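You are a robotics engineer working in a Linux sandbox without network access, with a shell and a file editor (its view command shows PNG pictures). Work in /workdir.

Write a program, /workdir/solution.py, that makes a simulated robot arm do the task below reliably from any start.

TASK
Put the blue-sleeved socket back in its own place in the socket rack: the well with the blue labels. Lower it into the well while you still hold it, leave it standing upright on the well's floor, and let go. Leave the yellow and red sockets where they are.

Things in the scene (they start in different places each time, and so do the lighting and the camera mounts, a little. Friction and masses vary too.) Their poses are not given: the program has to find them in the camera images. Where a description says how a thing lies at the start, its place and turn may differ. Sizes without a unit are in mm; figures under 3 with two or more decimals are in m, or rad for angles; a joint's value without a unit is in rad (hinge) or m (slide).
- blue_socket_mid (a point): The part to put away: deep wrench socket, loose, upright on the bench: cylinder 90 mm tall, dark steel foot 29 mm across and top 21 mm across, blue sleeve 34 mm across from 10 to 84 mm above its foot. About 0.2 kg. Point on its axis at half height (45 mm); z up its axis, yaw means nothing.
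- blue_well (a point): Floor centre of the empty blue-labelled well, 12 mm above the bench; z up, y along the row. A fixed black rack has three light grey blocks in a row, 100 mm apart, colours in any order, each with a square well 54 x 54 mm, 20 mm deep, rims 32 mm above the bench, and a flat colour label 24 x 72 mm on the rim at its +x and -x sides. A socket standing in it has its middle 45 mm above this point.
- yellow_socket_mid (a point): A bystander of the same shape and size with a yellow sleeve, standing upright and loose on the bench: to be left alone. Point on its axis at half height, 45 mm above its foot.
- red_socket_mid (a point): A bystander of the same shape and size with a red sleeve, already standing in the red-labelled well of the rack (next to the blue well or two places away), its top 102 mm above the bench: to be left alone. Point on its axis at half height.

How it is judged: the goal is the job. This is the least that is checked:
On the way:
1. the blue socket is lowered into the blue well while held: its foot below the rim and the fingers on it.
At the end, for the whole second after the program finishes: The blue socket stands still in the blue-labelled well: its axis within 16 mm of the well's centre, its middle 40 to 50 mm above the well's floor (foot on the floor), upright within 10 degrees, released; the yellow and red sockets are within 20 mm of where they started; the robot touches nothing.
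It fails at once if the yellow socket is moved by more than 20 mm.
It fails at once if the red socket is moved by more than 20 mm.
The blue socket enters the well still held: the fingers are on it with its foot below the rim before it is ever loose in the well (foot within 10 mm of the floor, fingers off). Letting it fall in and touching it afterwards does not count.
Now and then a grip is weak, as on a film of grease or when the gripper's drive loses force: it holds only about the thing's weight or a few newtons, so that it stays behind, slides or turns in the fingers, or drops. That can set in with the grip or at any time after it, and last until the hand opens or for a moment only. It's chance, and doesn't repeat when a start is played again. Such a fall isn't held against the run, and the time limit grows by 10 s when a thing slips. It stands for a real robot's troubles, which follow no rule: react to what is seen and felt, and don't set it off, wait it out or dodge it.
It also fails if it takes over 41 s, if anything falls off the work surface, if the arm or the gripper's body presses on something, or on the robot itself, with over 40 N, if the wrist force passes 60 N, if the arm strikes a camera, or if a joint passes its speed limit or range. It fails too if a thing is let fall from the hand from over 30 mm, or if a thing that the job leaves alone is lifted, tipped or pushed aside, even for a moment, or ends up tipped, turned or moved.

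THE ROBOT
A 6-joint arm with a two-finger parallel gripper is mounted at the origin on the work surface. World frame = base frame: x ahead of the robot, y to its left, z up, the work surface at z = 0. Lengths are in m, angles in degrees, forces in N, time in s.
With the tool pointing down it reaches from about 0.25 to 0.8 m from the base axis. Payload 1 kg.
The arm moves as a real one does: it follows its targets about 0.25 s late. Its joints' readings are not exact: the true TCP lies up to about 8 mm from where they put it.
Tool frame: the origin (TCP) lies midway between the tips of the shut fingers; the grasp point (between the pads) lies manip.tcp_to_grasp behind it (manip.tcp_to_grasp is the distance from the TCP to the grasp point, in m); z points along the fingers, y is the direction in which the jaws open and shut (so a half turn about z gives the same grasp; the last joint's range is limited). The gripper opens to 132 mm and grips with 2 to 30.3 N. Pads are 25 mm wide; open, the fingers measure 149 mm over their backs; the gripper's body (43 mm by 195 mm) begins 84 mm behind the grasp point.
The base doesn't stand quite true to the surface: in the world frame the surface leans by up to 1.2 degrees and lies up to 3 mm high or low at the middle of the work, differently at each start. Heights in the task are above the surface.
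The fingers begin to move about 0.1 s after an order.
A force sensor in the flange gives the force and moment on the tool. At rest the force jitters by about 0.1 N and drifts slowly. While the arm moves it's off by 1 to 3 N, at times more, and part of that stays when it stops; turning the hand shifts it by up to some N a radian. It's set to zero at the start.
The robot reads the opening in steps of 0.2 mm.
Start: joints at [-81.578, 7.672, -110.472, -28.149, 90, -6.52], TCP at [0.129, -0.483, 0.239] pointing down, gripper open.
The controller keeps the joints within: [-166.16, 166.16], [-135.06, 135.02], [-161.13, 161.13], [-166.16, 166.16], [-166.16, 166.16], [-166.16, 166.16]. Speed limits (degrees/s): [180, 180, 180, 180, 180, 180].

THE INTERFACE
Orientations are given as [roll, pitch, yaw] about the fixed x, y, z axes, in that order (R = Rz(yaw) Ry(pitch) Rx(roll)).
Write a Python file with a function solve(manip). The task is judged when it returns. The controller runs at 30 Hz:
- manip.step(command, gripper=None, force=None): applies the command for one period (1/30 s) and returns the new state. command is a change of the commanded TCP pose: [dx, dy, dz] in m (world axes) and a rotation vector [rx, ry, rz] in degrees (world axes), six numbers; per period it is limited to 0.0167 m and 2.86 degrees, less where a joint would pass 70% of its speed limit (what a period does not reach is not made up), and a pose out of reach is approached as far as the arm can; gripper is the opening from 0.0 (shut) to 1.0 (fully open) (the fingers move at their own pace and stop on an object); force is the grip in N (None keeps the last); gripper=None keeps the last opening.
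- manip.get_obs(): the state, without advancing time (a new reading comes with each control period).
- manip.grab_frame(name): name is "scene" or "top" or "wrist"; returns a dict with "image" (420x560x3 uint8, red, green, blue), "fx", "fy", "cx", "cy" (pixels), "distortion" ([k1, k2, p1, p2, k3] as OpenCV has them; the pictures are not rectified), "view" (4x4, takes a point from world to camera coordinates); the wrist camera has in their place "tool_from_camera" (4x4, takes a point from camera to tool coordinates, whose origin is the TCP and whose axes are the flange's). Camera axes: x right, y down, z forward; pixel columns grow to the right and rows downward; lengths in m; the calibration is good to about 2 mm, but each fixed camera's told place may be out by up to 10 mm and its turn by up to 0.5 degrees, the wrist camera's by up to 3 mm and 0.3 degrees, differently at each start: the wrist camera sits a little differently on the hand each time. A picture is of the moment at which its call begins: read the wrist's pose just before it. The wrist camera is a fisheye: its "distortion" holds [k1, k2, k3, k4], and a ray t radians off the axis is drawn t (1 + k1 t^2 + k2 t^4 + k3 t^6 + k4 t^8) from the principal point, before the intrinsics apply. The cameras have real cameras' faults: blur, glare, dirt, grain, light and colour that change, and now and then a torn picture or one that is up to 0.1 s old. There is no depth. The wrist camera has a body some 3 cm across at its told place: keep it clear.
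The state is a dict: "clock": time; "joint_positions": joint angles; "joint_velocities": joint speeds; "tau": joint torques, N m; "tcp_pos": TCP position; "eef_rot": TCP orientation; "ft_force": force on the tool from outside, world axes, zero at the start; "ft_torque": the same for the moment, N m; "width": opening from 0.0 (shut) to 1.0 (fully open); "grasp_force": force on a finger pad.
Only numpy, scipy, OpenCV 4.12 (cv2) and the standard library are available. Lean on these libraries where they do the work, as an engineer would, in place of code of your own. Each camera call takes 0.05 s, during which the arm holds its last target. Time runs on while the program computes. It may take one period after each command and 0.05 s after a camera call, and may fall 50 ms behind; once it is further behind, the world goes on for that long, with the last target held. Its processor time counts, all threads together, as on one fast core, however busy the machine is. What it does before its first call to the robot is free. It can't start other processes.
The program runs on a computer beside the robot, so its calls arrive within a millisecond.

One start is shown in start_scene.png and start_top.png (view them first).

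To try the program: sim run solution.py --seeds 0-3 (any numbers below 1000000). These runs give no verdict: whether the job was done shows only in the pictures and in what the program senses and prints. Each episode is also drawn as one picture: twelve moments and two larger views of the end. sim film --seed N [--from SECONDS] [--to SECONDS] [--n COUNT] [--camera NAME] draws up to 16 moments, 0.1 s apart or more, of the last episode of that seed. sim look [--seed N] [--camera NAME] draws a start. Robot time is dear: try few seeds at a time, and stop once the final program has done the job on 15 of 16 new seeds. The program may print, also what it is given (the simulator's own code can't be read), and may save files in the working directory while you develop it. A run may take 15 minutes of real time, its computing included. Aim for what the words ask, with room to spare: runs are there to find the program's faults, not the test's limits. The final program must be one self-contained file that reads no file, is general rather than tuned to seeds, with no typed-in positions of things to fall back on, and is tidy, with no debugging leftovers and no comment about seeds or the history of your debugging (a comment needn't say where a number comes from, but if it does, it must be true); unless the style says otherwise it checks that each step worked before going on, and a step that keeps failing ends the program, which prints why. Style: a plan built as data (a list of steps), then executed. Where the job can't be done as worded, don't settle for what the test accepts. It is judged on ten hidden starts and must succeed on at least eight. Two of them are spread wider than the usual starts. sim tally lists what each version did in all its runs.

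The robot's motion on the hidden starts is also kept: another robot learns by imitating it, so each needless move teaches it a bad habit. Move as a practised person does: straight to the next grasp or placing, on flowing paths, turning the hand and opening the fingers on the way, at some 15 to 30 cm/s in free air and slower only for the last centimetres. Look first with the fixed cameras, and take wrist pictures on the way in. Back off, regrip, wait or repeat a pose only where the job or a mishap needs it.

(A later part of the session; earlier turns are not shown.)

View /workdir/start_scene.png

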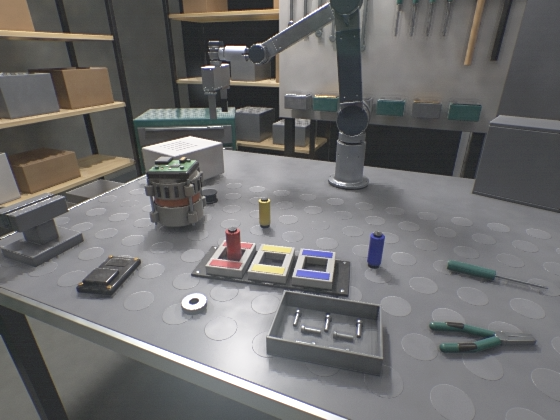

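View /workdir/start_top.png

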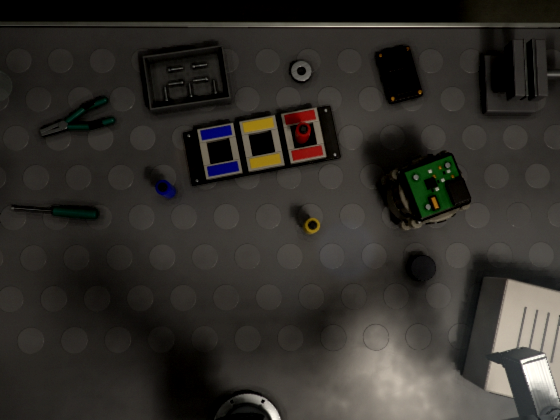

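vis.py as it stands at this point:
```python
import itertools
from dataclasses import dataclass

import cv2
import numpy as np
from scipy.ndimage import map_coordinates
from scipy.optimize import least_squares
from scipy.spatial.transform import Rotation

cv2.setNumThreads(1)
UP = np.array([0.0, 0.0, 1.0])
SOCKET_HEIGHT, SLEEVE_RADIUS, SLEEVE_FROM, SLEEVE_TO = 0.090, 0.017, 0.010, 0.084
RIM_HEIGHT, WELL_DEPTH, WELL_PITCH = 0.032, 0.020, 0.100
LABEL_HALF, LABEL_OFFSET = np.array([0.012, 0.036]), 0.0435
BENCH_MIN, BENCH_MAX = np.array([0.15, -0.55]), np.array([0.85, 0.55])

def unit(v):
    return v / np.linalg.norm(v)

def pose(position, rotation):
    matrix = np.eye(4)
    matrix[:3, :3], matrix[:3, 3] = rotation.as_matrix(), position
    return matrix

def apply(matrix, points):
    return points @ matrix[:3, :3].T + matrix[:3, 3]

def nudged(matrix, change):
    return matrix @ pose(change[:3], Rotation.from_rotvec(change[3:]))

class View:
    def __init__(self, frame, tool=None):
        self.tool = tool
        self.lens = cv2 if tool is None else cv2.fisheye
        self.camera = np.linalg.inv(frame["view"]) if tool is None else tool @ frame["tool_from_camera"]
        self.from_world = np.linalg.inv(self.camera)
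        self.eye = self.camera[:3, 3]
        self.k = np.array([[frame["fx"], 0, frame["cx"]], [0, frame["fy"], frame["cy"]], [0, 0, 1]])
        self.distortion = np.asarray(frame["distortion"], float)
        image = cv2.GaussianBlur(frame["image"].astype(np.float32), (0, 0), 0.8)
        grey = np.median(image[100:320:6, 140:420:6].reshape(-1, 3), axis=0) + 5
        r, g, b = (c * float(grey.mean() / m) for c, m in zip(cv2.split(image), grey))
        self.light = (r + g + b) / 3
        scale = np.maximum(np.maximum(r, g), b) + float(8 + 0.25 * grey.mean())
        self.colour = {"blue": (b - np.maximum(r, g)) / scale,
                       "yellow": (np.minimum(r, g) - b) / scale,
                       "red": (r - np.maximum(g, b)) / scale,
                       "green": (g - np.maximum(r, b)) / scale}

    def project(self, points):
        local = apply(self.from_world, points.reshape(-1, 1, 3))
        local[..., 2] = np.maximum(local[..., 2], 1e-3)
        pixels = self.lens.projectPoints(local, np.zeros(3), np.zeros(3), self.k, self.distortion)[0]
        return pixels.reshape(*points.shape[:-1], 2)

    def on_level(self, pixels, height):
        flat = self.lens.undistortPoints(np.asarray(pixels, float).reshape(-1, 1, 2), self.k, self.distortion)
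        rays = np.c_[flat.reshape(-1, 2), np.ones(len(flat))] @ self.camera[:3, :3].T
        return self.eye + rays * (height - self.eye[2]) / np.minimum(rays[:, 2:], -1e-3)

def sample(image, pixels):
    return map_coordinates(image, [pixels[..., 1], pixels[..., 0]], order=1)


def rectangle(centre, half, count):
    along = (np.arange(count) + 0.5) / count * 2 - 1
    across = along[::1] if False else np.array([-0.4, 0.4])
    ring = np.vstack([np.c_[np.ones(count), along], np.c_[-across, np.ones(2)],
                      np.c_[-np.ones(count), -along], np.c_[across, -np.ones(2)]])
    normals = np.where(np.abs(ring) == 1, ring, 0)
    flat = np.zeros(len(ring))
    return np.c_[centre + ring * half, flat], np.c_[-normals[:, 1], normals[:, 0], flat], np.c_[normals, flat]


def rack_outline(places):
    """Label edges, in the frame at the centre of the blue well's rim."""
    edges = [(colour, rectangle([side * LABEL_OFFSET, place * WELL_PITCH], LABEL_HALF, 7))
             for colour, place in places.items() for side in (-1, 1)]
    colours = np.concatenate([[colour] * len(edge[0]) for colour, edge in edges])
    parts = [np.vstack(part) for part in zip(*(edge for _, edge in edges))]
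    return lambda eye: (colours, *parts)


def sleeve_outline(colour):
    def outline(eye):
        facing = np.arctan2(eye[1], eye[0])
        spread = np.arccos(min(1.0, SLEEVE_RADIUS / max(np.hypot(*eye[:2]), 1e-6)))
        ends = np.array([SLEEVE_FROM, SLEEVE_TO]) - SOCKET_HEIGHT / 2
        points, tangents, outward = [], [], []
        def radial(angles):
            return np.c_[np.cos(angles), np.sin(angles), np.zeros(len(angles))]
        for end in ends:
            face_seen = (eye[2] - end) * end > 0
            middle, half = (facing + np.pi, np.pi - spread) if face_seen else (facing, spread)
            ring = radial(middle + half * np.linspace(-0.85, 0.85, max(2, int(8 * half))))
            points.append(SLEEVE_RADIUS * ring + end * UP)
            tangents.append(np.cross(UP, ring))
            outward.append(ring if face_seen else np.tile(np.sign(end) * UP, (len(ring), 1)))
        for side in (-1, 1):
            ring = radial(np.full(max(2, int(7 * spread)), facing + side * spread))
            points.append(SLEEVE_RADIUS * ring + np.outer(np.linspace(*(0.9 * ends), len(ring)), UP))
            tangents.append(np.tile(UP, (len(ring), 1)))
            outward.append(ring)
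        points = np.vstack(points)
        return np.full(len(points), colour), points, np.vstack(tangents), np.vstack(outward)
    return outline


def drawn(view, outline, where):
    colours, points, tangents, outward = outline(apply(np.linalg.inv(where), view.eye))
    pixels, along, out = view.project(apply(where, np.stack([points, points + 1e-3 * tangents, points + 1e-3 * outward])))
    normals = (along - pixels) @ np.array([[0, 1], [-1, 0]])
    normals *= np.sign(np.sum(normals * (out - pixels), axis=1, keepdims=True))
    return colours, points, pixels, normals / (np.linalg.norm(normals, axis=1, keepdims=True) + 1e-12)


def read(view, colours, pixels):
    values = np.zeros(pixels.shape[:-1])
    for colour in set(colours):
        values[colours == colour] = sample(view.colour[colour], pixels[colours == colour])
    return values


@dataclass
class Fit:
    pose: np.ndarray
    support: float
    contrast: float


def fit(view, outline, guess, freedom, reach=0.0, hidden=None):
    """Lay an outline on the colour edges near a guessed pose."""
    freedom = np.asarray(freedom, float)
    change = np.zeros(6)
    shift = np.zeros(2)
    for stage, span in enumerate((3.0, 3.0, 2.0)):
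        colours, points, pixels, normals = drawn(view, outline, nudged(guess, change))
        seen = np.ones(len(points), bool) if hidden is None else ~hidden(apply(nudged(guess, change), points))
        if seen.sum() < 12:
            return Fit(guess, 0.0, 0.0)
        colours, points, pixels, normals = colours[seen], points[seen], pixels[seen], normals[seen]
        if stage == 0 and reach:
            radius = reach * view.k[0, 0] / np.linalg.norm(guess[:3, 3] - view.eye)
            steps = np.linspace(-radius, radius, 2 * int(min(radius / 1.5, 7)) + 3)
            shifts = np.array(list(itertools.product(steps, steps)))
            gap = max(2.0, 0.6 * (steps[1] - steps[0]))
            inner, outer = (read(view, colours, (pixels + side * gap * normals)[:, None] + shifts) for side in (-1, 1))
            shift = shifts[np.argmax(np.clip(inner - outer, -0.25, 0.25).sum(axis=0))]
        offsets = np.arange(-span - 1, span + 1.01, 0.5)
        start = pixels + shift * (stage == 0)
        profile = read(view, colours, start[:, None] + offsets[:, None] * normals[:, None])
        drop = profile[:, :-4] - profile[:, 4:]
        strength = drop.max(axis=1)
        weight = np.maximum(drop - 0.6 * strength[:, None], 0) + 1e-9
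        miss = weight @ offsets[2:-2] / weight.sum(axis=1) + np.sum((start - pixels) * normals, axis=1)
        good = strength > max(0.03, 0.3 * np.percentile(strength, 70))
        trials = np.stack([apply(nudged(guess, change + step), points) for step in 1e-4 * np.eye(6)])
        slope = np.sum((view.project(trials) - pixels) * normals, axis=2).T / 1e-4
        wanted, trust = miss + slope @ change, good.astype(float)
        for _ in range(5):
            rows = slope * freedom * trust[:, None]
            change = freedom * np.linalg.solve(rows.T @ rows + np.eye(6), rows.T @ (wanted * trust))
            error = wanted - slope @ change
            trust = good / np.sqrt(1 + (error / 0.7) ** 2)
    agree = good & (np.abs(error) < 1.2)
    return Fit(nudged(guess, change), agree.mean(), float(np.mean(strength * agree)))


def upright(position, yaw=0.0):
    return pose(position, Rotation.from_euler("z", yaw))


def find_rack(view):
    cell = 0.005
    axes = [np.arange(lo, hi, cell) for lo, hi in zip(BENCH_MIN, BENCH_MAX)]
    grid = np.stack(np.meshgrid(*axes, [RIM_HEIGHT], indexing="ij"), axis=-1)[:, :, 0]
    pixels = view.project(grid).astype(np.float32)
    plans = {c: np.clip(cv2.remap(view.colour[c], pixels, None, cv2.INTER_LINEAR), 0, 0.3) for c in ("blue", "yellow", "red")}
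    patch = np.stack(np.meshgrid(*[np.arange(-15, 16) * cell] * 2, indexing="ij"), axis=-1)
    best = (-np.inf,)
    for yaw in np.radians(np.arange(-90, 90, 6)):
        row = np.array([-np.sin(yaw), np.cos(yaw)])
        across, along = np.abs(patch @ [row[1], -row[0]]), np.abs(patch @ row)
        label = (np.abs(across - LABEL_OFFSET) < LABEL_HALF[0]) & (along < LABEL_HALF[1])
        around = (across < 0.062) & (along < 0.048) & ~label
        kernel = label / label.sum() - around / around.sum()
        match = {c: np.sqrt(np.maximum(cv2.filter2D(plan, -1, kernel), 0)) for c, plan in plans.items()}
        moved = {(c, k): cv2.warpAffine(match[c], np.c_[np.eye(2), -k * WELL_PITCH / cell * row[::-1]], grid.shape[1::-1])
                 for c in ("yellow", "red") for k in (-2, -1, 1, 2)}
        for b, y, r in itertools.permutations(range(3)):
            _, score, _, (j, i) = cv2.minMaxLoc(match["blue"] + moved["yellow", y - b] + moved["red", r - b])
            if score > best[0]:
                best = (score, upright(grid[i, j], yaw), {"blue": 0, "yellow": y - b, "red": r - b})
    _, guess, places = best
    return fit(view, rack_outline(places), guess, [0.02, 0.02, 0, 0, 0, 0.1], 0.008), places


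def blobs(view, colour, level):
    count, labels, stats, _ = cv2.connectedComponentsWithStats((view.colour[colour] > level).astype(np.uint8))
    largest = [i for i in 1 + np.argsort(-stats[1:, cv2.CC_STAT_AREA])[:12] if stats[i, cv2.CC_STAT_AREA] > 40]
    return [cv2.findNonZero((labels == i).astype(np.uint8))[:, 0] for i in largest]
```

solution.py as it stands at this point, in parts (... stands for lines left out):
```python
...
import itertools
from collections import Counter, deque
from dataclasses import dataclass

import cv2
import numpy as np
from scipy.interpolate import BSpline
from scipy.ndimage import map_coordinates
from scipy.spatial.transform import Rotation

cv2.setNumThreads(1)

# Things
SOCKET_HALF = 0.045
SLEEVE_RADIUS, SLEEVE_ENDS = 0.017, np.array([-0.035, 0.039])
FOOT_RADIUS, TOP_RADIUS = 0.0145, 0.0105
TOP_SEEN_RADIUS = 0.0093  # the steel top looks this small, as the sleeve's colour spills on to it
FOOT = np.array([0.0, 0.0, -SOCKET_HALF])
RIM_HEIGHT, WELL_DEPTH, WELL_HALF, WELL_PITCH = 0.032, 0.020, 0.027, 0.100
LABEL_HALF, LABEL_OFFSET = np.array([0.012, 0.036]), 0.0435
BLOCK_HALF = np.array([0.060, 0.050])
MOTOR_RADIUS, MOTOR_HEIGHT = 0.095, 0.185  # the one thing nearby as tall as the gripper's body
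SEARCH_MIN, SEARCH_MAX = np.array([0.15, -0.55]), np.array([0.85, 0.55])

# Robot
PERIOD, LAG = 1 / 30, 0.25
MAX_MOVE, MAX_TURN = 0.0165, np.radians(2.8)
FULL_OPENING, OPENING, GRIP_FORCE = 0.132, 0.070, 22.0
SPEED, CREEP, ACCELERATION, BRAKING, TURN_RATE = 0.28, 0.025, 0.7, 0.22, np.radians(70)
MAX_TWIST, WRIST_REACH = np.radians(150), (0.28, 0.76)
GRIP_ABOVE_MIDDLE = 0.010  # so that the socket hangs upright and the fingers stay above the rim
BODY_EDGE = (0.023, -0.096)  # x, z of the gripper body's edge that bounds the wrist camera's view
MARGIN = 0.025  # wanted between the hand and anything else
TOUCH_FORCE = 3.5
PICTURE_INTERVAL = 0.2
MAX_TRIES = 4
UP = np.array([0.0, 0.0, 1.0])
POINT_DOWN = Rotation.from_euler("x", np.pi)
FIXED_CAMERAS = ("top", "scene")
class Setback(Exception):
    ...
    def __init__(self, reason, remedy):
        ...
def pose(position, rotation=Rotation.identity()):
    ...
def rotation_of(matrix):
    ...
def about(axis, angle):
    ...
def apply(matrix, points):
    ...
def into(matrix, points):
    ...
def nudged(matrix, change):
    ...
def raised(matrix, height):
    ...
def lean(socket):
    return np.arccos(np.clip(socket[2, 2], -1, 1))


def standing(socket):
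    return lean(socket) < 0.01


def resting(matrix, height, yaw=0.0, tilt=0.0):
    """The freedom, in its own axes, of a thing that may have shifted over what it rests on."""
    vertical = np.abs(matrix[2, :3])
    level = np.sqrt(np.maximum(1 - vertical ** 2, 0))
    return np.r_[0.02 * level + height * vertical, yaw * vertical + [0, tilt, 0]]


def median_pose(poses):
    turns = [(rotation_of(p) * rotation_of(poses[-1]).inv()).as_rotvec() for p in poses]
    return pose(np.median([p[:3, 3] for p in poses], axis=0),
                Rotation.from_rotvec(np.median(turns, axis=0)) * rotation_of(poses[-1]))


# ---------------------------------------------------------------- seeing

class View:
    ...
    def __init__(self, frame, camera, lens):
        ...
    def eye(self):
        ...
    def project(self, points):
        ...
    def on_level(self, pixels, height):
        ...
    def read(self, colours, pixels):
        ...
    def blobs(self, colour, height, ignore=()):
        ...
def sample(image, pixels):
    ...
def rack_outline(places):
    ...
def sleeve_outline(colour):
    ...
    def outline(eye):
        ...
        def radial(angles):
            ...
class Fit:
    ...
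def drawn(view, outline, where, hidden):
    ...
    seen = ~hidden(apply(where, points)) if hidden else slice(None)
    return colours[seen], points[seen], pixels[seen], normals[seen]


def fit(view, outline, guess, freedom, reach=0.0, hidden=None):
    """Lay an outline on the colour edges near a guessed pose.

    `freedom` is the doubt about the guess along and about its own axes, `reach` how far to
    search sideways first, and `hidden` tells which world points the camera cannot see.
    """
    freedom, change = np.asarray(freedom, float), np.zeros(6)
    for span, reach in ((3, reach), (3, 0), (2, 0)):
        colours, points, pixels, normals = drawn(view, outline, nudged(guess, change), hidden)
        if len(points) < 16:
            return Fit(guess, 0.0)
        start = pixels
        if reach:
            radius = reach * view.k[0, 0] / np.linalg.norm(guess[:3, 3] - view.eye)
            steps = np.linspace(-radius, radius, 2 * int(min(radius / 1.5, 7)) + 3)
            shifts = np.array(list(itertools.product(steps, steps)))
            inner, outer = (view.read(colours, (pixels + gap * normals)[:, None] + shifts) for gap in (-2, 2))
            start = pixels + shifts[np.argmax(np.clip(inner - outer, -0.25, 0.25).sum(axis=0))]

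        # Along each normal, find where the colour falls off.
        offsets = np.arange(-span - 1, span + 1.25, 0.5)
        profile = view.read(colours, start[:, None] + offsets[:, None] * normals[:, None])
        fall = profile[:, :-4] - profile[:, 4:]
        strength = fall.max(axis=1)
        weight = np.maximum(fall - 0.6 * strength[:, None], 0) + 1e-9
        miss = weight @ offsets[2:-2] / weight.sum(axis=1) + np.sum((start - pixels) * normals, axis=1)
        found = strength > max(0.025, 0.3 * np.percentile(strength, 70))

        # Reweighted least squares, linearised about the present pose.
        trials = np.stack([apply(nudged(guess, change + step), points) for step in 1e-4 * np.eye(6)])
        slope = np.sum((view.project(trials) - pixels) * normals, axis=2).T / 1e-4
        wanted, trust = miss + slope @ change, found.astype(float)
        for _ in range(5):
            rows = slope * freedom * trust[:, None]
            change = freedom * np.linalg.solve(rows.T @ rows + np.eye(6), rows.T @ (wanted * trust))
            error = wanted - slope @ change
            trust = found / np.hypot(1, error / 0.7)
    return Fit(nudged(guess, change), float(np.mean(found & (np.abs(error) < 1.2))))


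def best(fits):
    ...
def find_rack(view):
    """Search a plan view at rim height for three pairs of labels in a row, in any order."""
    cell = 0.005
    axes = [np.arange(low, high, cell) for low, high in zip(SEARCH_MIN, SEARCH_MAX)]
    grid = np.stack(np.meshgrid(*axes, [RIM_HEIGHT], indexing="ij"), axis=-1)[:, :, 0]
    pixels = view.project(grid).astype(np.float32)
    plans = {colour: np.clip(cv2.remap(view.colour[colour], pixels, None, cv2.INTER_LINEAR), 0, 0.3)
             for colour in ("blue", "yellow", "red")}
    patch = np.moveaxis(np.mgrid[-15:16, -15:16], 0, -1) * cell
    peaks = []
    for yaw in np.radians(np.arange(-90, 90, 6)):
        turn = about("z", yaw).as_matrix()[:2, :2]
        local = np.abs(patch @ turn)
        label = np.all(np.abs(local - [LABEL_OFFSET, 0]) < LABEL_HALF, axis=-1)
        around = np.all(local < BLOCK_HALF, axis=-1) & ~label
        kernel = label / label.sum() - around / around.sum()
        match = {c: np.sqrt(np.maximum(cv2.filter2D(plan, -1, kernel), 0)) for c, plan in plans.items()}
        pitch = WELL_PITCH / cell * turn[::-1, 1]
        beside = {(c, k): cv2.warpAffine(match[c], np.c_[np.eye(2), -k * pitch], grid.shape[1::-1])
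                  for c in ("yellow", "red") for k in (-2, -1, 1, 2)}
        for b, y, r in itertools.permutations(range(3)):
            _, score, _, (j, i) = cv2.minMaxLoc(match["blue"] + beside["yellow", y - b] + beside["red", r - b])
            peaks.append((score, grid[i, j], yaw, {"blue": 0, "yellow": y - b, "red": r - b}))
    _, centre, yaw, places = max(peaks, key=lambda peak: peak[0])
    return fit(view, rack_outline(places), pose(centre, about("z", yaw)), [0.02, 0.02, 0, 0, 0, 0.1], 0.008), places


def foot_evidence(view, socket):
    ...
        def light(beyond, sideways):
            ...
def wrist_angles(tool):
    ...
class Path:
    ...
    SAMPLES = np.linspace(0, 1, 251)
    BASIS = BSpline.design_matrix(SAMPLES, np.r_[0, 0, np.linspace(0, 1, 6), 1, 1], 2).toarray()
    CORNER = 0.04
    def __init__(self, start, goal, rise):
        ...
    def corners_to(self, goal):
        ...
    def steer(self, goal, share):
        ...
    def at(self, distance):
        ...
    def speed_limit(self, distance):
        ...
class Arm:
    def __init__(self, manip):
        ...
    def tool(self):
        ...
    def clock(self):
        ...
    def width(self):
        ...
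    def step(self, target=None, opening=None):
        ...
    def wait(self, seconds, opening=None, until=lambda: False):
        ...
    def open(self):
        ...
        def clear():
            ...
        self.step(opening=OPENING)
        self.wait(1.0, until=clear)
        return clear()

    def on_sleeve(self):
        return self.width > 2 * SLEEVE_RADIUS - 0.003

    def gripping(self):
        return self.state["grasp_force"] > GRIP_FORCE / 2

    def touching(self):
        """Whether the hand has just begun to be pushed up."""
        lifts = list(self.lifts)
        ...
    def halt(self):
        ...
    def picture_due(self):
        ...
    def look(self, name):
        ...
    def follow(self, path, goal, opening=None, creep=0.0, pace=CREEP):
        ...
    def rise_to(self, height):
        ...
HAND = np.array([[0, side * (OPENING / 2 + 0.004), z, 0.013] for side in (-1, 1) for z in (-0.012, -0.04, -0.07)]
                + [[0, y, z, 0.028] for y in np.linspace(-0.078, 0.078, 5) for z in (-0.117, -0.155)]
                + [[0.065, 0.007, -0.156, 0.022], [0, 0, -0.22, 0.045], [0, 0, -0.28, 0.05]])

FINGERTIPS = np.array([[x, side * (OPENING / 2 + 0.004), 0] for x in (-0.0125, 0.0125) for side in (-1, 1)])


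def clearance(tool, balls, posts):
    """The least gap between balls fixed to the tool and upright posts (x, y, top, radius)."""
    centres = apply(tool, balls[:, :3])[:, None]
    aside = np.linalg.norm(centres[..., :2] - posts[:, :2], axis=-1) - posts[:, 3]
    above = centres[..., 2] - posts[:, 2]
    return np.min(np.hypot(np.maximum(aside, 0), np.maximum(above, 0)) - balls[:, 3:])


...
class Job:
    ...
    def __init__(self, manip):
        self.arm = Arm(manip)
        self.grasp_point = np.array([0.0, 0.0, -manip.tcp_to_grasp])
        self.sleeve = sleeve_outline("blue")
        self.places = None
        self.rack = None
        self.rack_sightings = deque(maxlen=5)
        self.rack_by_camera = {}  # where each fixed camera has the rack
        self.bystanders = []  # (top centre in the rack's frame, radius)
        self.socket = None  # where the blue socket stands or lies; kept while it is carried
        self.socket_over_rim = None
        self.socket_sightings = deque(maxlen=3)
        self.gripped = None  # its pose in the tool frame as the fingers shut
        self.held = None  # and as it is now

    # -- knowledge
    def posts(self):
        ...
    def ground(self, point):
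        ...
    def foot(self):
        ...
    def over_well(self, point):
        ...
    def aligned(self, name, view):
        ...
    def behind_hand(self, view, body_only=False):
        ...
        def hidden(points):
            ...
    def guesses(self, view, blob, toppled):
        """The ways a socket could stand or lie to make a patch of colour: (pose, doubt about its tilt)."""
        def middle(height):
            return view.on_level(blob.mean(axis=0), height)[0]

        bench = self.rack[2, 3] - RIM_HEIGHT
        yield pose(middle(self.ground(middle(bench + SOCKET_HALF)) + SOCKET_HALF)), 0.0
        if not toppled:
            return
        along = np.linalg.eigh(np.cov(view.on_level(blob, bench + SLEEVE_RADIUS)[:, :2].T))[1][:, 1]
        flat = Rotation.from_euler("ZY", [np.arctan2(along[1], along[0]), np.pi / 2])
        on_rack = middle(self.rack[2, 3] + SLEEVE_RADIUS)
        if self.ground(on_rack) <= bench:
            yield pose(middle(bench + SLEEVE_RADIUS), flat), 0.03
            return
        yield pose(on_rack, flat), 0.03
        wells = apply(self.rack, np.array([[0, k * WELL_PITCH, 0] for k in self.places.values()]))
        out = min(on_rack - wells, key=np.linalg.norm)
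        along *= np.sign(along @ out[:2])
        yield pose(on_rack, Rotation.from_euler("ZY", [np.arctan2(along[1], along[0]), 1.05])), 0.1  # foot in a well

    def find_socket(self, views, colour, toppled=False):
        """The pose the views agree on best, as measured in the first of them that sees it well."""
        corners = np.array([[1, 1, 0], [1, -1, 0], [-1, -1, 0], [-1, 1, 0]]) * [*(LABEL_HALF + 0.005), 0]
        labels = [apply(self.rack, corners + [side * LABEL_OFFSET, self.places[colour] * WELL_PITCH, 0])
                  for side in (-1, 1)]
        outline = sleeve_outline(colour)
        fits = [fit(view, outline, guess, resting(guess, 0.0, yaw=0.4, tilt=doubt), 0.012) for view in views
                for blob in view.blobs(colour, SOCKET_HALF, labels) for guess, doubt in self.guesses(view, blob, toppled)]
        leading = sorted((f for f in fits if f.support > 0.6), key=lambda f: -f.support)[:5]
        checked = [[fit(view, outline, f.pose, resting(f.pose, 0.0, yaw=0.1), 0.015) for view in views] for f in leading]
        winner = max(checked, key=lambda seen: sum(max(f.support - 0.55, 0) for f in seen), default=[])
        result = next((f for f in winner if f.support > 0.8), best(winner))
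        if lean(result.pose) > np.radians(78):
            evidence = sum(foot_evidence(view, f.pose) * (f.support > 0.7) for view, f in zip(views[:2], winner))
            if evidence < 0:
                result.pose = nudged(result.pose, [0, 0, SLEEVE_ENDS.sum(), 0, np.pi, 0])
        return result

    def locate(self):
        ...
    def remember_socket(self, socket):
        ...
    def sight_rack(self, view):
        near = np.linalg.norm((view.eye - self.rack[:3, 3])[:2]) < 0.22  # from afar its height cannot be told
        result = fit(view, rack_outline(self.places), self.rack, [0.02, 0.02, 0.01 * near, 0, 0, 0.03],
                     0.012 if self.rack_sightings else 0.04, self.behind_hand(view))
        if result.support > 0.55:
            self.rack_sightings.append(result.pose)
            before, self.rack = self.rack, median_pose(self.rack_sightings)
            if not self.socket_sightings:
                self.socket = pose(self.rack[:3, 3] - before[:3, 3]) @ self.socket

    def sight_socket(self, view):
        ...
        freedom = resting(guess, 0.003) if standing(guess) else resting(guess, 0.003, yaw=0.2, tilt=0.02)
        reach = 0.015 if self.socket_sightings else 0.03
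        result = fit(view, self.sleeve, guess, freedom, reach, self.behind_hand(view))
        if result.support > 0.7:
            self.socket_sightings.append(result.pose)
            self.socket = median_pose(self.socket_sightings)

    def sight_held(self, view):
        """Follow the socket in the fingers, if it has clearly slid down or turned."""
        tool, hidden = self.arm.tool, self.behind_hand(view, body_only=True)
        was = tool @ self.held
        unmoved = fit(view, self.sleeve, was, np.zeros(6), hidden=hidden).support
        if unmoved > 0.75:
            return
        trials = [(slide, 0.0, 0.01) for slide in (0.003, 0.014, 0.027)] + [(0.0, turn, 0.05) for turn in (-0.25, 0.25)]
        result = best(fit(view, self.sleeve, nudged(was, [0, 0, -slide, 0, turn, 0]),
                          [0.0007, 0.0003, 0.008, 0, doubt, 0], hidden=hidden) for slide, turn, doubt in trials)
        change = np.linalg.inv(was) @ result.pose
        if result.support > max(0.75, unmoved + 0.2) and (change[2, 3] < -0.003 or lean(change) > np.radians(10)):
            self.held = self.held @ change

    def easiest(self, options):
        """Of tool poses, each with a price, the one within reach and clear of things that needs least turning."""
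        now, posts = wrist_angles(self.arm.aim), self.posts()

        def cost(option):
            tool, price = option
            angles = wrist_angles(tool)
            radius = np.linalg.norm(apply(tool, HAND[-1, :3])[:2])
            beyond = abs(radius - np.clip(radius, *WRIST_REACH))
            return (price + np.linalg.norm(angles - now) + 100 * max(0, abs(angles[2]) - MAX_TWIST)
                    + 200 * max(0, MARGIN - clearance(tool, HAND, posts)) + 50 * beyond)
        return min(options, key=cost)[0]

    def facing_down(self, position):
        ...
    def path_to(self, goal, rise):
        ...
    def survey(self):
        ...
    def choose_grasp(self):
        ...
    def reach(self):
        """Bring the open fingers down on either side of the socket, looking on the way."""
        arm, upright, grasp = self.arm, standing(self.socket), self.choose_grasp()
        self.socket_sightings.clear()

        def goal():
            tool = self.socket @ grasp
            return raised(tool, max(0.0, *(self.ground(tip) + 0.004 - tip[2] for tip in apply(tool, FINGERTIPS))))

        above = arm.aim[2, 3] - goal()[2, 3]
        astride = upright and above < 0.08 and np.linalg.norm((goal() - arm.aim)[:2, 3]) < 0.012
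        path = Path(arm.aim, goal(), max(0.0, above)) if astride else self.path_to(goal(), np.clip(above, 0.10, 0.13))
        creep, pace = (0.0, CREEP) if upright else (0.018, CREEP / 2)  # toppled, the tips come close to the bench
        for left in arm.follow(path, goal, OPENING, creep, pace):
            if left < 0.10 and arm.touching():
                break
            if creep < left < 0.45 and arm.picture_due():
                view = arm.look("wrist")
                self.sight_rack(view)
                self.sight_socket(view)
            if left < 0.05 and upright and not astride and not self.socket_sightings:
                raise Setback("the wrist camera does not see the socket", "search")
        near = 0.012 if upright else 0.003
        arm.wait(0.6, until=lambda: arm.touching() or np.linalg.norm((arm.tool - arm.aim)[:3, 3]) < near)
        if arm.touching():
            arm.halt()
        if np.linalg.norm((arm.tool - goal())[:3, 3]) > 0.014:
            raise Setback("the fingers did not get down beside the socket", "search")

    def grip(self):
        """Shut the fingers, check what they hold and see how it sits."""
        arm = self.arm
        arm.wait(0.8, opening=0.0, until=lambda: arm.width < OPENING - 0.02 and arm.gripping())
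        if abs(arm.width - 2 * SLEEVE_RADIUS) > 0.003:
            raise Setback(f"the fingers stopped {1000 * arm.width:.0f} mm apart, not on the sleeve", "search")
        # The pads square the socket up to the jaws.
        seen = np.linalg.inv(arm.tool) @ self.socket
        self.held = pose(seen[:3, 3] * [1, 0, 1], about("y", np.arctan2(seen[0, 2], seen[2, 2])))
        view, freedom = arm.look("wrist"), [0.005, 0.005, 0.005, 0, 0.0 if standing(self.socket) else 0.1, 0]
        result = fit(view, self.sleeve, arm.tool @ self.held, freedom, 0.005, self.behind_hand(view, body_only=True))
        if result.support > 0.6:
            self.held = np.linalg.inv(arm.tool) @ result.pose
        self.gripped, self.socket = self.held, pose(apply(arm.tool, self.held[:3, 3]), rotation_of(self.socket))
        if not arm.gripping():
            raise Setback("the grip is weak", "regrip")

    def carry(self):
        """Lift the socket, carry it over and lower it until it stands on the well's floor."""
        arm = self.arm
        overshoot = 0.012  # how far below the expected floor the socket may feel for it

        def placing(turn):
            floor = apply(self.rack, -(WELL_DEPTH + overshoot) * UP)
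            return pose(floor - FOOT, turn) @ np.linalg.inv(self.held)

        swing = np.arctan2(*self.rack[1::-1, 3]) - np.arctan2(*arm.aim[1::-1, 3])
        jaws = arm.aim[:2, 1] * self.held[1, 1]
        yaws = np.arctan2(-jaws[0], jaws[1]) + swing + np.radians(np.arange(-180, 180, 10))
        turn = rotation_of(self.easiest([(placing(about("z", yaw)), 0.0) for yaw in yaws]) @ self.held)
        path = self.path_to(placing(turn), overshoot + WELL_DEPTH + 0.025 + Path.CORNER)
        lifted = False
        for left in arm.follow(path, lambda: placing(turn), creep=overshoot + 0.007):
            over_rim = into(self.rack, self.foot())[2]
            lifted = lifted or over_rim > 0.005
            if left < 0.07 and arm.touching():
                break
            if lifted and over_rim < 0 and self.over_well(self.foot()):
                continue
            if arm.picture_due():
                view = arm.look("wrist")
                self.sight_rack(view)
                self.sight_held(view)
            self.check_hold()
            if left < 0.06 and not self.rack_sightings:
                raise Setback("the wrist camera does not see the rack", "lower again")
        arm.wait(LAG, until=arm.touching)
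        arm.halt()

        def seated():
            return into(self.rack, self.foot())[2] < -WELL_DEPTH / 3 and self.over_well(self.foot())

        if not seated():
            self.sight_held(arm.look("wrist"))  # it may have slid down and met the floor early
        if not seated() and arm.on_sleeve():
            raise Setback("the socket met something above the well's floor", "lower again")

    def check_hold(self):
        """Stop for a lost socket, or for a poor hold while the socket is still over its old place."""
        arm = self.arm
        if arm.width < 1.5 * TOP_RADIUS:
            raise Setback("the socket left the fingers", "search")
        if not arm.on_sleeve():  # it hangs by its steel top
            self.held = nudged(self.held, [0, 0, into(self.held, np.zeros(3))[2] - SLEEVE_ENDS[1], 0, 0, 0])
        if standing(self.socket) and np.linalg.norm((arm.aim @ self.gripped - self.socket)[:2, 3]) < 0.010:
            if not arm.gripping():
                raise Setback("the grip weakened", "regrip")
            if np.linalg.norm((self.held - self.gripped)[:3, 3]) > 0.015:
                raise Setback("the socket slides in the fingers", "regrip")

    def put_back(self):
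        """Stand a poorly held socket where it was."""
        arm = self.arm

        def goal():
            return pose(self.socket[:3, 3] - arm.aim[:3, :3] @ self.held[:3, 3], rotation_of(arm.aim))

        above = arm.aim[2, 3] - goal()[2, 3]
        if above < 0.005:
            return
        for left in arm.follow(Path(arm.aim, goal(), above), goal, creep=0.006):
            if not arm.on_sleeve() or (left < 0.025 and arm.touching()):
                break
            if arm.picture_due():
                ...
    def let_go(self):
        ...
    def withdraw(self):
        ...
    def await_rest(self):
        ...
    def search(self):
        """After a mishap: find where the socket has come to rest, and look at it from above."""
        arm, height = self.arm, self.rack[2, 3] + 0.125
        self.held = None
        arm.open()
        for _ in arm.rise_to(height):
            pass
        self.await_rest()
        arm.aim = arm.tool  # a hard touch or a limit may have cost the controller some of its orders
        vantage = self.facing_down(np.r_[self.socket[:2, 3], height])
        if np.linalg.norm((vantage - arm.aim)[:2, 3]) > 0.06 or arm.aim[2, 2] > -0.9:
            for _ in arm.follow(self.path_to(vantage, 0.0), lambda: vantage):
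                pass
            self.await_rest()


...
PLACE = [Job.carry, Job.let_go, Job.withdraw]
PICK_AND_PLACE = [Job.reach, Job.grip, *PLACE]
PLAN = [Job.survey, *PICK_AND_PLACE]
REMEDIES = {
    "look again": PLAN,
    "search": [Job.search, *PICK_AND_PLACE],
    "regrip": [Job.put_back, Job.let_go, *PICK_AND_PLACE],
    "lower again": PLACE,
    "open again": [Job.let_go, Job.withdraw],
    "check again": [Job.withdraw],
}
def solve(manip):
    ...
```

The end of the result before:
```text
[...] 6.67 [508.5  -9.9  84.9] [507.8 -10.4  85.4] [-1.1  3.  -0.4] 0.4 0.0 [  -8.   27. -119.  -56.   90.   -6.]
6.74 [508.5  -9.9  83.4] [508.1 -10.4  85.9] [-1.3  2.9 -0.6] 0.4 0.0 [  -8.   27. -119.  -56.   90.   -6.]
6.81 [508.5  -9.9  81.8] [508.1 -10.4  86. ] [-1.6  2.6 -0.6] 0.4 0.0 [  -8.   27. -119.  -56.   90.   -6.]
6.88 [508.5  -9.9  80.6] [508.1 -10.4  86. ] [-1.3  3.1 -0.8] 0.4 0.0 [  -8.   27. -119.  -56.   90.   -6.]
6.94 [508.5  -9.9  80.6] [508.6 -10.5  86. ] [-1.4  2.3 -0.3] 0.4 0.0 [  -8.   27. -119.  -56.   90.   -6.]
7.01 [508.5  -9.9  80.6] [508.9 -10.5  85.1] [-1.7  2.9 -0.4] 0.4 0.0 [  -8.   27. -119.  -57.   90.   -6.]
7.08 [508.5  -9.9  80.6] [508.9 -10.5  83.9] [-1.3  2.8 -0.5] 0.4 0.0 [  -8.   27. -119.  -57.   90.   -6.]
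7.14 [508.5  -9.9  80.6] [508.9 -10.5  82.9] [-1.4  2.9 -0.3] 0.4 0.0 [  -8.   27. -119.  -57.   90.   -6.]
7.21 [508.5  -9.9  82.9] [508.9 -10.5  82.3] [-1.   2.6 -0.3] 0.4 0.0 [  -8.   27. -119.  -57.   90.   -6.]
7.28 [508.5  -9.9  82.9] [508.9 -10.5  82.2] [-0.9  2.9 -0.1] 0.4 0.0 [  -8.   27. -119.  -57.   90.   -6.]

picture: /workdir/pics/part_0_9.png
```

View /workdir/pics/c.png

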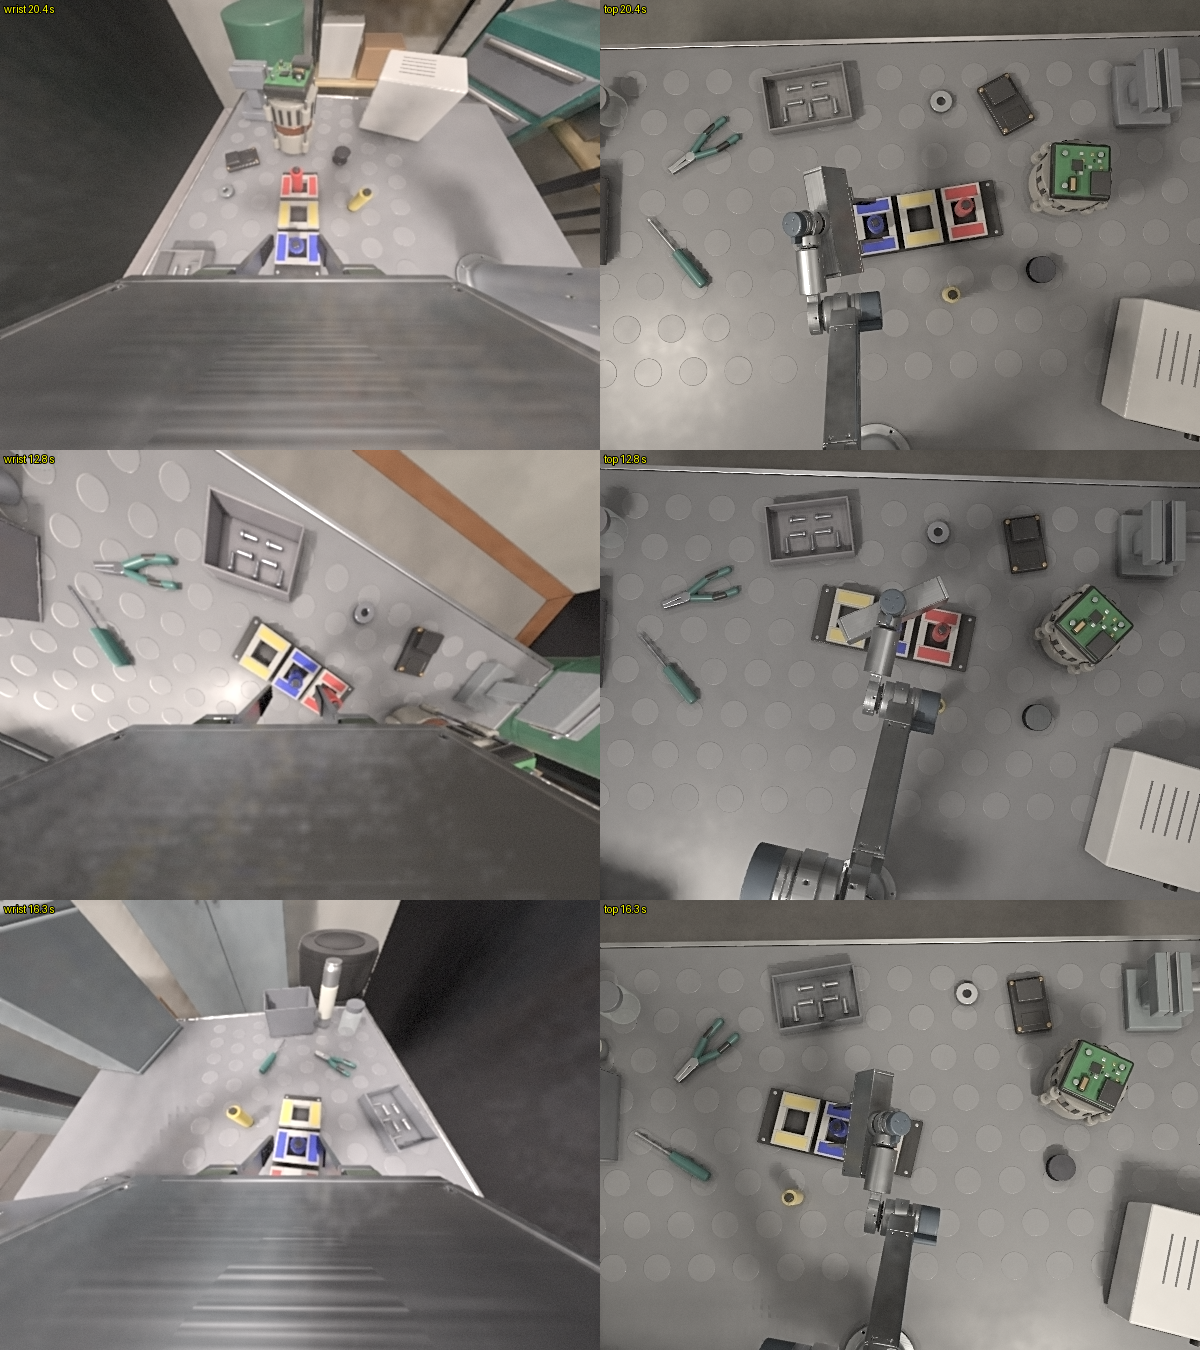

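```bash
cd /workdir; cat > t11.py <<'E'
import solution
from solution import *
import pickle,sys,glob
np.set_printoptions(precision=2,suppress=True,linewidth=200)
class M:
    tcp_to_grasp=.0115
    def __init__(s,F): s.F=F; s.i=0
    def get_obs(s): return s.F[s.i][1]
    def grab_frame(s,n):
        assert s.F[s.i][0]==n; s.i+=1; return s.F[s.i-1][2]
ims=[]
fe=solution.foot_evidence; EV=[]
def fe2(v,p): e=fe(v,p); EV.append(e); return e
solution.foot_evidence=fe2
for k in sys.argv[1:]:
    S,F=pickle.load(open(f'r/{k}.pkl','rb')); m=M(F); j=Job(m); j.survey(); print(k); c=0
    while m.i<len(F)-2:
        if F[m.i+1][0]=='top':
            i=m.i; EV.clear(); r=j.locate(); print(f'  {j.arm.clock:.1f}',r.pose[:3,3],r.pose[:3,2],round(r.support,2),np.array(EV))
            lastloc=(i,r)
        else:
            v=j.arm.look('wrist'); j.sight_rack(v)
    i,r=lastloc; m.i=i
    for n in ('wrist','top','scene'):
        f=F[m.i][2]; v=j.arm.look(n); v=v if n=='wrist' else j.aligned(n,v)
        ps=drawn(v,j.sleeve,r.pose,None)[2]; c=np.clip(ps.mean(0).astype(int),40,[519,379])
        im=cv2.resize(f['image'][c[1]-40:c[1]+40,c[0]-40:c[0]+40,::-1],None,fx=4,fy=4,interpolation=cv2.INTER_CUBIC)
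        for p in ps: cv2.circle(im,tuple(((p-c+40.5)*4).astype(int).tolist()),1,(0,255,0),-1)
        cv2.circle(im,tuple(((v.project(apply(r.pose,FOOT*1.3))-c+40.5)*4).astype(int).tolist()),4,(0,0,255),-1)
        ims.append(im)
while len(ims)%6: ims.append(ims[0]*0)
cv2.imwrite('pics/c.png',np.vstack([np.hstack(ims[i:i+6]) for i in range(0,len(ims),6)]))
E
OMP_NUM_THREADS=1 python3 t11.py 065732_4672 065723_4571 065719_9219 065336_5837 065414_4571 065332_5373
```

View /workdir/pics/c.png

```text
065732_4672
  8.6 [ 0.52 -0.02  0.05] [ 0.32 -0.95  0.01] 0.86 [-0.09 -0.07]
  9.3 [ 0.52 -0.03  0.05] [-0.33  0.95 -0.01] 0.89 [ 0.04 -0.18]
  9.5 [ 0.52 -0.02  0.05] [ 0.32 -0.95  0.01] 0.89 [-0.  -0.2]
  9.7 [ 0.52 -0.03  0.05] [-0.32  0.95 -0.01] 0.89 [ 0.01 -0.12]
  9.9 [ 0.52 -0.02  0.05] [ 0.32 -0.95  0.01] 0.89 [-0.01 -0.14]
  10.1 [ 0.52 -0.03  0.05] [-0.32  0.95 -0.01] 0.89 [ 0.02 -0.08]
  10.3 [ 0.52 -0.02  0.05] [ 0.32 -0.95  0.01] 0.89 [-0.02 -0.22]
  10.4 [ 0.52 -0.03  0.05] [-0.32  0.95 -0.01] 0.91 [ 0.   -0.13]
065723_4571
  7.0 [0.5  0.1  0.04] [0.25 0.83 0.49] 0.98 []
  7.1 [0.5  0.1  0.04] [0.25 0.84 0.48] 0.95 []
065719_9219
  6.4 [ 0.81 -0.31  0.01] [-0.89 -0.45 -0.01] 1.0 [0.12 0.59]
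  6.6 [ 0.81 -0.31  0.01] [-0.9  -0.43 -0.  ] 1.0 [0.16 0.62]
  9.0 [ 0.8  -0.31  0.01] [-0.9  -0.43 -0.  ] 0.91 [ 0.13 -0.31]
  9.2 [ 0.8  -0.31  0.01] [-0.9  -0.43 -0.  ] 0.91 [ 0.14 -0.12]
065336_5837
  6.6 [0.47 0.14 0.01] [-0.99 -0.12  0.03] 0.86 [0.2  0.14]
  6.7 [0.47 0.14 0.01] [-0.99 -0.12  0.02] 0.86 [0.15 0.13]
  10.9 [0.52 0.14 0.04] [0. 0. 1.] 0.81 []
  11.1 [0.52 0.14 0.04] [0. 0. 1.] 0.81 []
065414_4571
  6.9 [0.48 0.1  0.03] [0.37 0.81 0.46] 1.0 []
  7.1 [0.48 0.1  0.03] [0.37 0.81 0.46] 1.0 []
  10.8 [0.49 0.1  0.03] [-0.4   0.79  0.47] 0.84 []
  11.0 [0.49 0.1  0.03] [-0.4   0.78  0.48] 0.82 []
  16.5 [0.5  0.08 0.01] [-0.36  0.74  0.57] 0.93 []
  16.7 [0.5  0.08 0.  ] [-0.37  0.75  0.55] 0.93 []
  16.8 [0.5  0.08 0.01] [-0.37  0.76  0.54] 0.89 []
065332_5373
  5.2 [ 0.49 -0.25  0.04] [0. 0. 1.] 0.89 []
  5.4 [ 0.49 -0.25  0.04] [0. 0. 1.] 0.91 []
```

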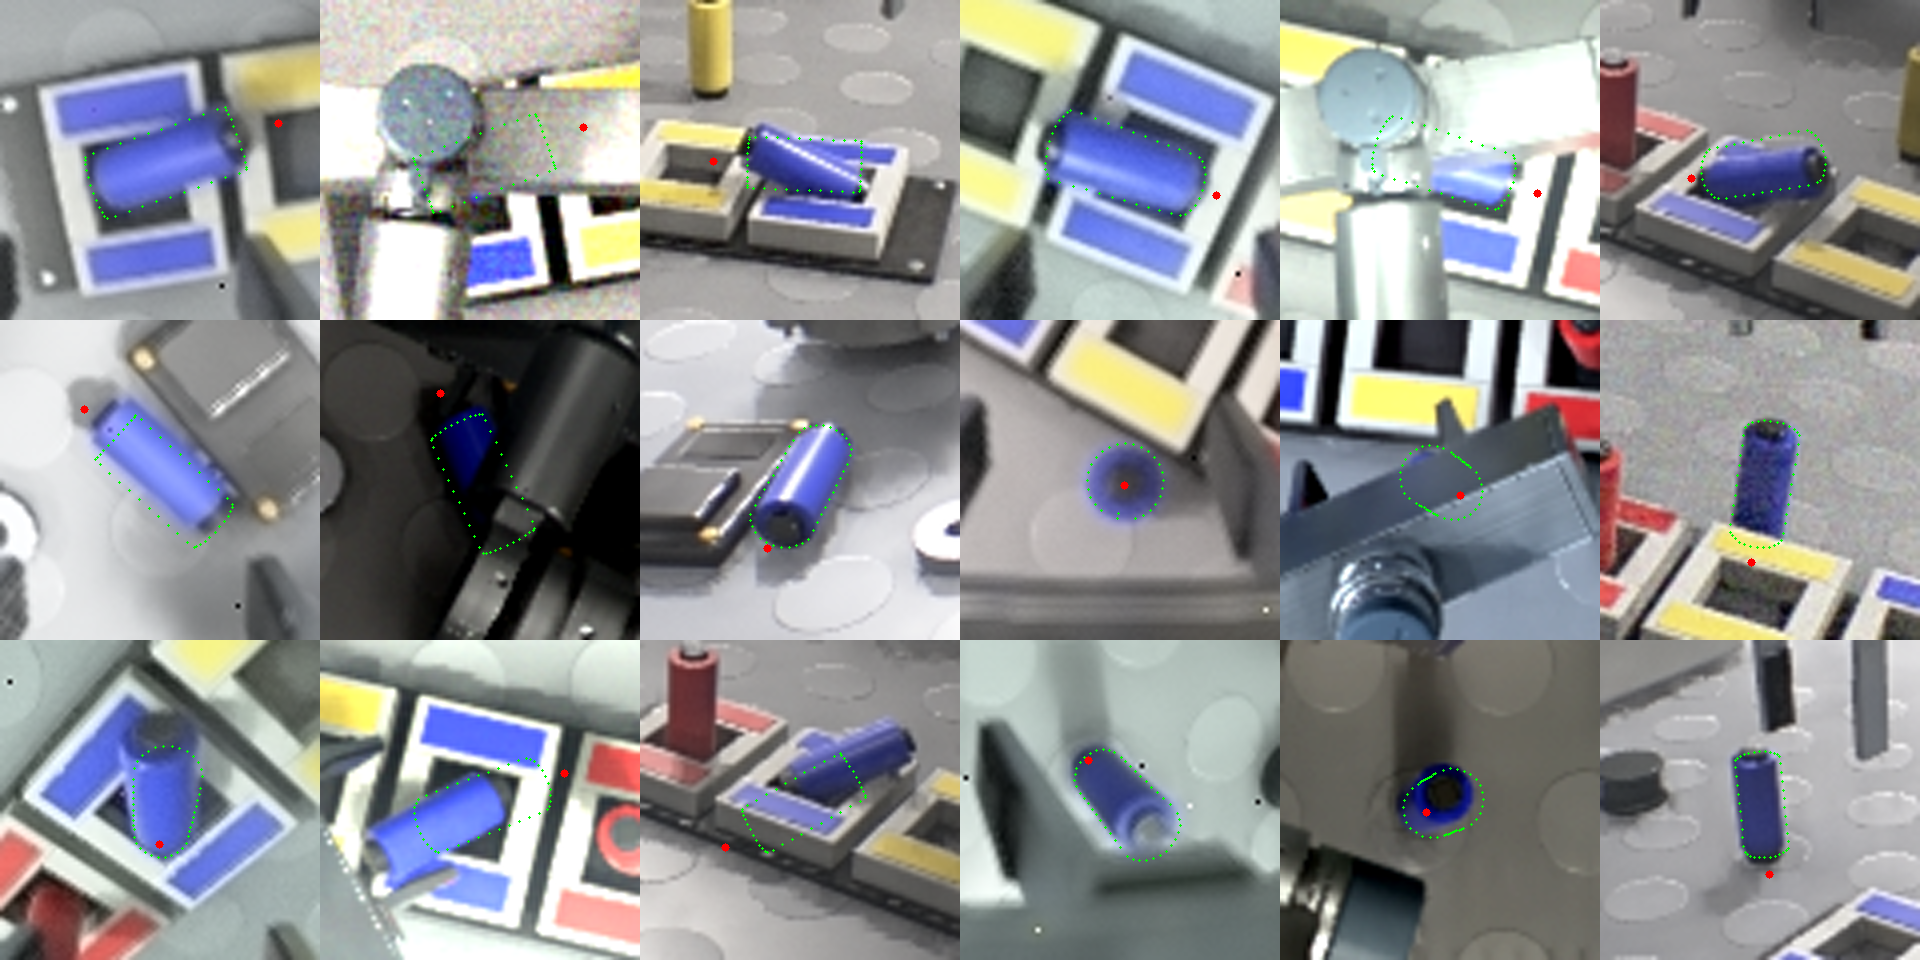

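```bash
cd /workdir; python3 - <<'E'
s=open('solution.py').read()
def rep(a,b):
    global s
    assert s.count(a)==1,a
    s=s.replace(a,b)
def between(a,b,new):
    global s
    i=s.index(a); j=s.index(b,i)
    s=s[:i]+new+s[j:]
between("def resting(","def median_pose",'''def resting(matrix, height, yaw=0.0, tilt=0.0):
    """The freedom (see `fit`) of a thing that may have shifted over what it rests on."""
    return block_diag(matrix[:3, :3].T * [0.02, 0.02, height], np.c_[yaw * matrix[2, :3], [0, tilt, 0]])


def between_pads(across, along, turn):
    """The freedom (see `fit`) of a socket in the fingers, its y axis along the jaws."""
    return np.diag([across, across, along, 0.0, turn, 0.0])


''')
rep("from scipy.ndimage","from scipy.linalg import block_diag\nfrom scipy.ndimage")
rep('''    `freedom` is the doubt about the guess along and about its own axes, `reach` how far to
    search sideways first, and `hidden` tells which world points the camera cannot see.
''','''    The columns of `freedom` are the ways the guess may be wrong, each a nudge of likely size.
    `reach` is how far to search sideways first; `hidden` tells which world points cannot be seen.
''')
rep("    freedom, change = np.asarray(freedom, float), np.zeros(6)\n","    change = np.zeros(6)\n")
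rep('''            rows = slope * freedom * trust[:, None]
            change = freedom * np.linalg.solve(rows.T @ rows + np.eye(6), rows.T @ (wanted * trust))
''','''            rows = slope @ freedom * trust[:, None]
            change = freedom @ np.linalg.solve(rows.T @ rows + np.eye(rows.shape[1]), rows.T @ (wanted * trust))
''')
rep('''    return fit(view, rack_outline(places), pose(centre, about("z", yaw)), [0.02, 0.02, 0, 0, 0, 0.1], 0.008), places''',
'''    guess = pose(centre, about("z", yaw))
    return fit(view, rack_outline(places), guess, resting(guess, 0.0, yaw=0.1), 0.008), places''')
rep("[0.02, 0.02, 0.01 * near, 0, 0, 0.03]","resting(self.rack, 0.01 * near, yaw=0.03)")
rep("view, freedom = arm.look(\"wrist\"), [0.005, 0.005, 0.005, 0, 0.0 if standing(self.socket) else 0.1, 0]",
    "view, freedom = arm.look(\"wrist\"), between_pads(0.005, 0.005, 0.0 if standing(self.socket) else 0.1)")
between("    def sight_held(","    def easiest",'''    def sight_held(self, view, margin=0.18):
        """Follow the socket in the fingers, if a slide down or a turn fits better by `margin`."""
        tool, hidden = self.arm.tool, self.behind_hand(view, body_only=True)
        was = tool @ self.held
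        unmoved = fit(view, self.sleeve, was, between_pads(0.0, 0.0, 0.0), hidden=hidden).support
        if unmoved > 0.75:
            return
        trials = [(slide, 0.0) for slide in (0.003, 0.014, 0.027)] + [(0.0, turn) for turn in (-0.25, 0.25)]
        if unmoved < 0.3:
            trials += [(0.0, -0.5), (0.0, 0.5)]
        result = best(fit(view, self.sleeve, nudged(was, [0, 0, -slide, 0, turn, 0]),
                          between_pads(0.0005, 0.008, 0.05 if turn else 0.01), hidden=hidden) for slide, turn in trials)
        change = np.linalg.inv(was) @ result.pose
        moved = change[2, 3] < -0.003 or lean(change) > np.radians(10)
        if moved and result.support > max(unmoved, 0.55) + margin:
            self.held = self.held @ change

''')
between("        yield pose(on_rack, flat), 0.03","    def find_socket",'''        yield pose(on_rack, flat), 0.01
        leaning = middle(self.rack[2, 3] + LEANING_OVER_RIM)
        wells = apply(self.rack, np.array([[0, k * WELL_PITCH, 0] for k in self.places.values()]))
        along *= np.sign(along @ min(leaning - wells, key=np.linalg.norm)[:2])
        yield pose(leaning, Rotation.from_euler("ZY", [np.arctan2(along[1], along[0]), LEANING_TILT])), 0.05

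''')
rep("MOTOR_RADIUS, MOTOR","LEANING_TILT, LEANING_OVER_RIM = np.radians(64), 0.013  # a socket toppled with its foot in a well\nMOTOR_RADIUS, MOTOR")
rep("max(f.support - 0.55, 0)","max(f.support - 0.45, 0)")
rep("for f in winner if f.support > 0.8)","for f in winner if f.support > 0.72)")
# reach check
rep('''            radius = np.linalg.norm(apply(tool, HAND[-1, :3])[:2])
            beyond = abs(radius - np.clip(radius, *WRIST_REACH))
''','')
rep("50 * beyond)","50 * beyond_reach(tool))")
rep('''def clearance(''','''def beyond_reach(tool):
    """How far the wrist would lie outside the ring in which the arm works well."""
    radius = np.linalg.norm(apply(tool, HAND[-1, :3])[:2])
    return abs(radius - np.clip(radius, *WRIST_REACH))


def clearance(''')
rep('''        above = arm.aim[2, 3] - goal()[2, 3]
        astride''','''        if beyond_reach(goal()) > 0.04:
            raise Setback("the socket lies out of reach", "search")
        above = arm.aim[2, 3] - goal()[2, 3]
        astride''')
rep('''        vantage = self.facing_down(np.r_[self.socket[:2, 3], height])
''','''        radius = np.linalg.norm(self.socket[:2, 3])
        vantage = self.facing_down(np.r_[self.socket[:2, 3] * np.clip(radius, *WRIST_REACH) / radius, height])
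''')
rep('''            if lifted and over_rim < 0 and self.over_well(self.foot()):
                continue
''','''            entered = entered or (lifted and over_rim < 0 and self.over_well(self.foot()) and arm.holding())
            if entered:
                continue
''')
rep("        lifted = False\n","        lifted = entered = False\n")
between("        def seated():","    def check_hold",'''        def seated():
            return into(self.rack, self.foot())[2] < -WELL_DEPTH / 3 and self.over_well(self.foot())

        if not seated():
            self.sight_held(arm.look("wrist"), margin=0.05)  # it may have slid down and met the floor early
        if not seated() and arm.on_sleeve():
            # Stopping early twice, well centred, means that it hangs lower than the camera can tell.
            self.early_stops += 1
            if self.early_stops < 2 or not self.over_well(self.foot()):
                raise Setback("the socket met something above the well's floor", "lower again")

''')
rep("        self.held = None  # and as it is now\n","        self.held = None  # and as it is now\n        self.early_stops = 0\n")
rep("        if not arm.on_sleeve():  # it hangs","        if arm.holding() and not arm.on_sleeve():  # it hangs")
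rep('''    def gripping(self):''','''    def holding(self):
        return self.state["grasp_force"] > 0.5

    def gripping(self):''')
open('solution.py','w').write(s)
E
OMP_NUM_THREADS=1 python3 t11.py 065732_4672 065723_4571 065719_9219 065336_5837 065414_4571 065332_5373 064834_8173 064829_6242 064837_5837
```

```text
065732_4672
  8.6 [ 0.52 -0.02  0.04] [ 0.36 -0.81  0.47] 0.89 []
  9.3 [ 0.52 -0.03  0.05] [-0.32  0.95 -0.  ] 0.89 [ 0.03 -0.19]
  9.5 [ 0.52 -0.02  0.05] [ 0.32 -0.95  0.  ] 0.89 [-0.02 -0.2 ]
  9.7 [ 0.52 -0.02  0.05] [ 0.32 -0.95  0.  ] 0.89 [-0.01 -0.18]
  9.9 [ 0.52 -0.02  0.05] [ 0.32 -0.95  0.  ] 0.89 [-0.02 -0.14]
  10.1 [ 0.52 -0.03  0.05] [-0.32  0.95 -0.  ] 0.89 [ 0.   -0.07]
  10.3 [ 0.52 -0.02  0.05] [ 0.32 -0.95  0.  ] 0.89 [-0.03 -0.21]
  10.4 [ 0.52 -0.02  0.05] [ 0.32 -0.95  0.  ] 0.91 [-0.01 -0.13]
065723_4571
  7.0 [0.49 0.1  0.03] [0.24 0.87 0.42] 0.93 []
  7.1 [0.5  0.1  0.03] [0.23 0.88 0.42] 0.87 []
065719_9219
  6.4 [ 0.8  -0.31  0.01] [-0.83 -0.56 -0.01] 0.77 [0.12 0.59]
  6.6 [ 0.81 -0.31  0.01] [-0.9  -0.43 -0.  ] 1.0 [0.16 0.62]
  9.0 [ 0.81 -0.31  0.01] [-0.9  -0.44 -0.  ] 0.75 [ 0.13 -0.31]
  9.2 [ 0.81 -0.31  0.01] [-0.9  -0.43 -0.  ] 0.75 [ 0.14 -0.12]
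065336_5837
  6.6 [0.47 0.14 0.01] [-0.99 -0.12  0.03] 0.86 [0.2  0.14]
  6.7 [0.47 0.14 0.01] [-0.99 -0.12  0.02] 0.86 [0.15 0.13]
  10.9 [0.52 0.14 0.04] [0. 0. 1.] 0.81 []
  11.1 [0.52 0.14 0.04] [0. 0. 1.] 0.81 []
065414_4571
  6.9 [0.47 0.1  0.03] [0.43 0.79 0.45] 0.73 []
  7.1 [0.48 0.1  0.03] [0.36 0.82 0.45] 1.0 []
  10.8 [0.49 0.1  0.04] [-0.41  0.8   0.44] 0.84 []
  11.0 [0.49 0.1  0.04] [-0.4   0.79  0.46] 0.84 []
  16.5 [0.48 0.1  0.04] [-0.53  0.73  0.44] 0.73 []
  16.7 [0.49 0.1  0.04] [-0.53  0.73  0.44] 0.75 []
  16.8 [0.49 0.1  0.04] [-0.53  0.73  0.44] 0.75 []
065332_5373
  5.2 [ 0.49 -0.25  0.04] [0. 0. 1.] 0.89 []
  5.4 [ 0.49 -0.25  0.04] [0. 0. 1.] 0.91 []
Traceback (most recent call last):
  File "/workdir/t11.py", line 16, in <module>
    S,F=pickle.load(open(f'r/{k}.pkl','rb')); m=M(F); j=Job(m); j.survey(); print(k); c=0
                                                                ~~~~~~~~^^
  File "/workdir/solution.py", line 678, in survey
    views = [self.arm.look(name) for name in FIXED_CAMERAS]
             ~~~~~~~~~~~~~^^^^^^
  File "/workdir/solution.py", line 447, in look
    frame = self.manip.grab_frame(name)
  File "/workdir/t11.py", line 10, in grab_frame
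    assert s.F[s.i][0]==n; s.i+=1; return s.F[s.i-1][2]
           ^^^^^^^^^^^^^^
AssertionError
```

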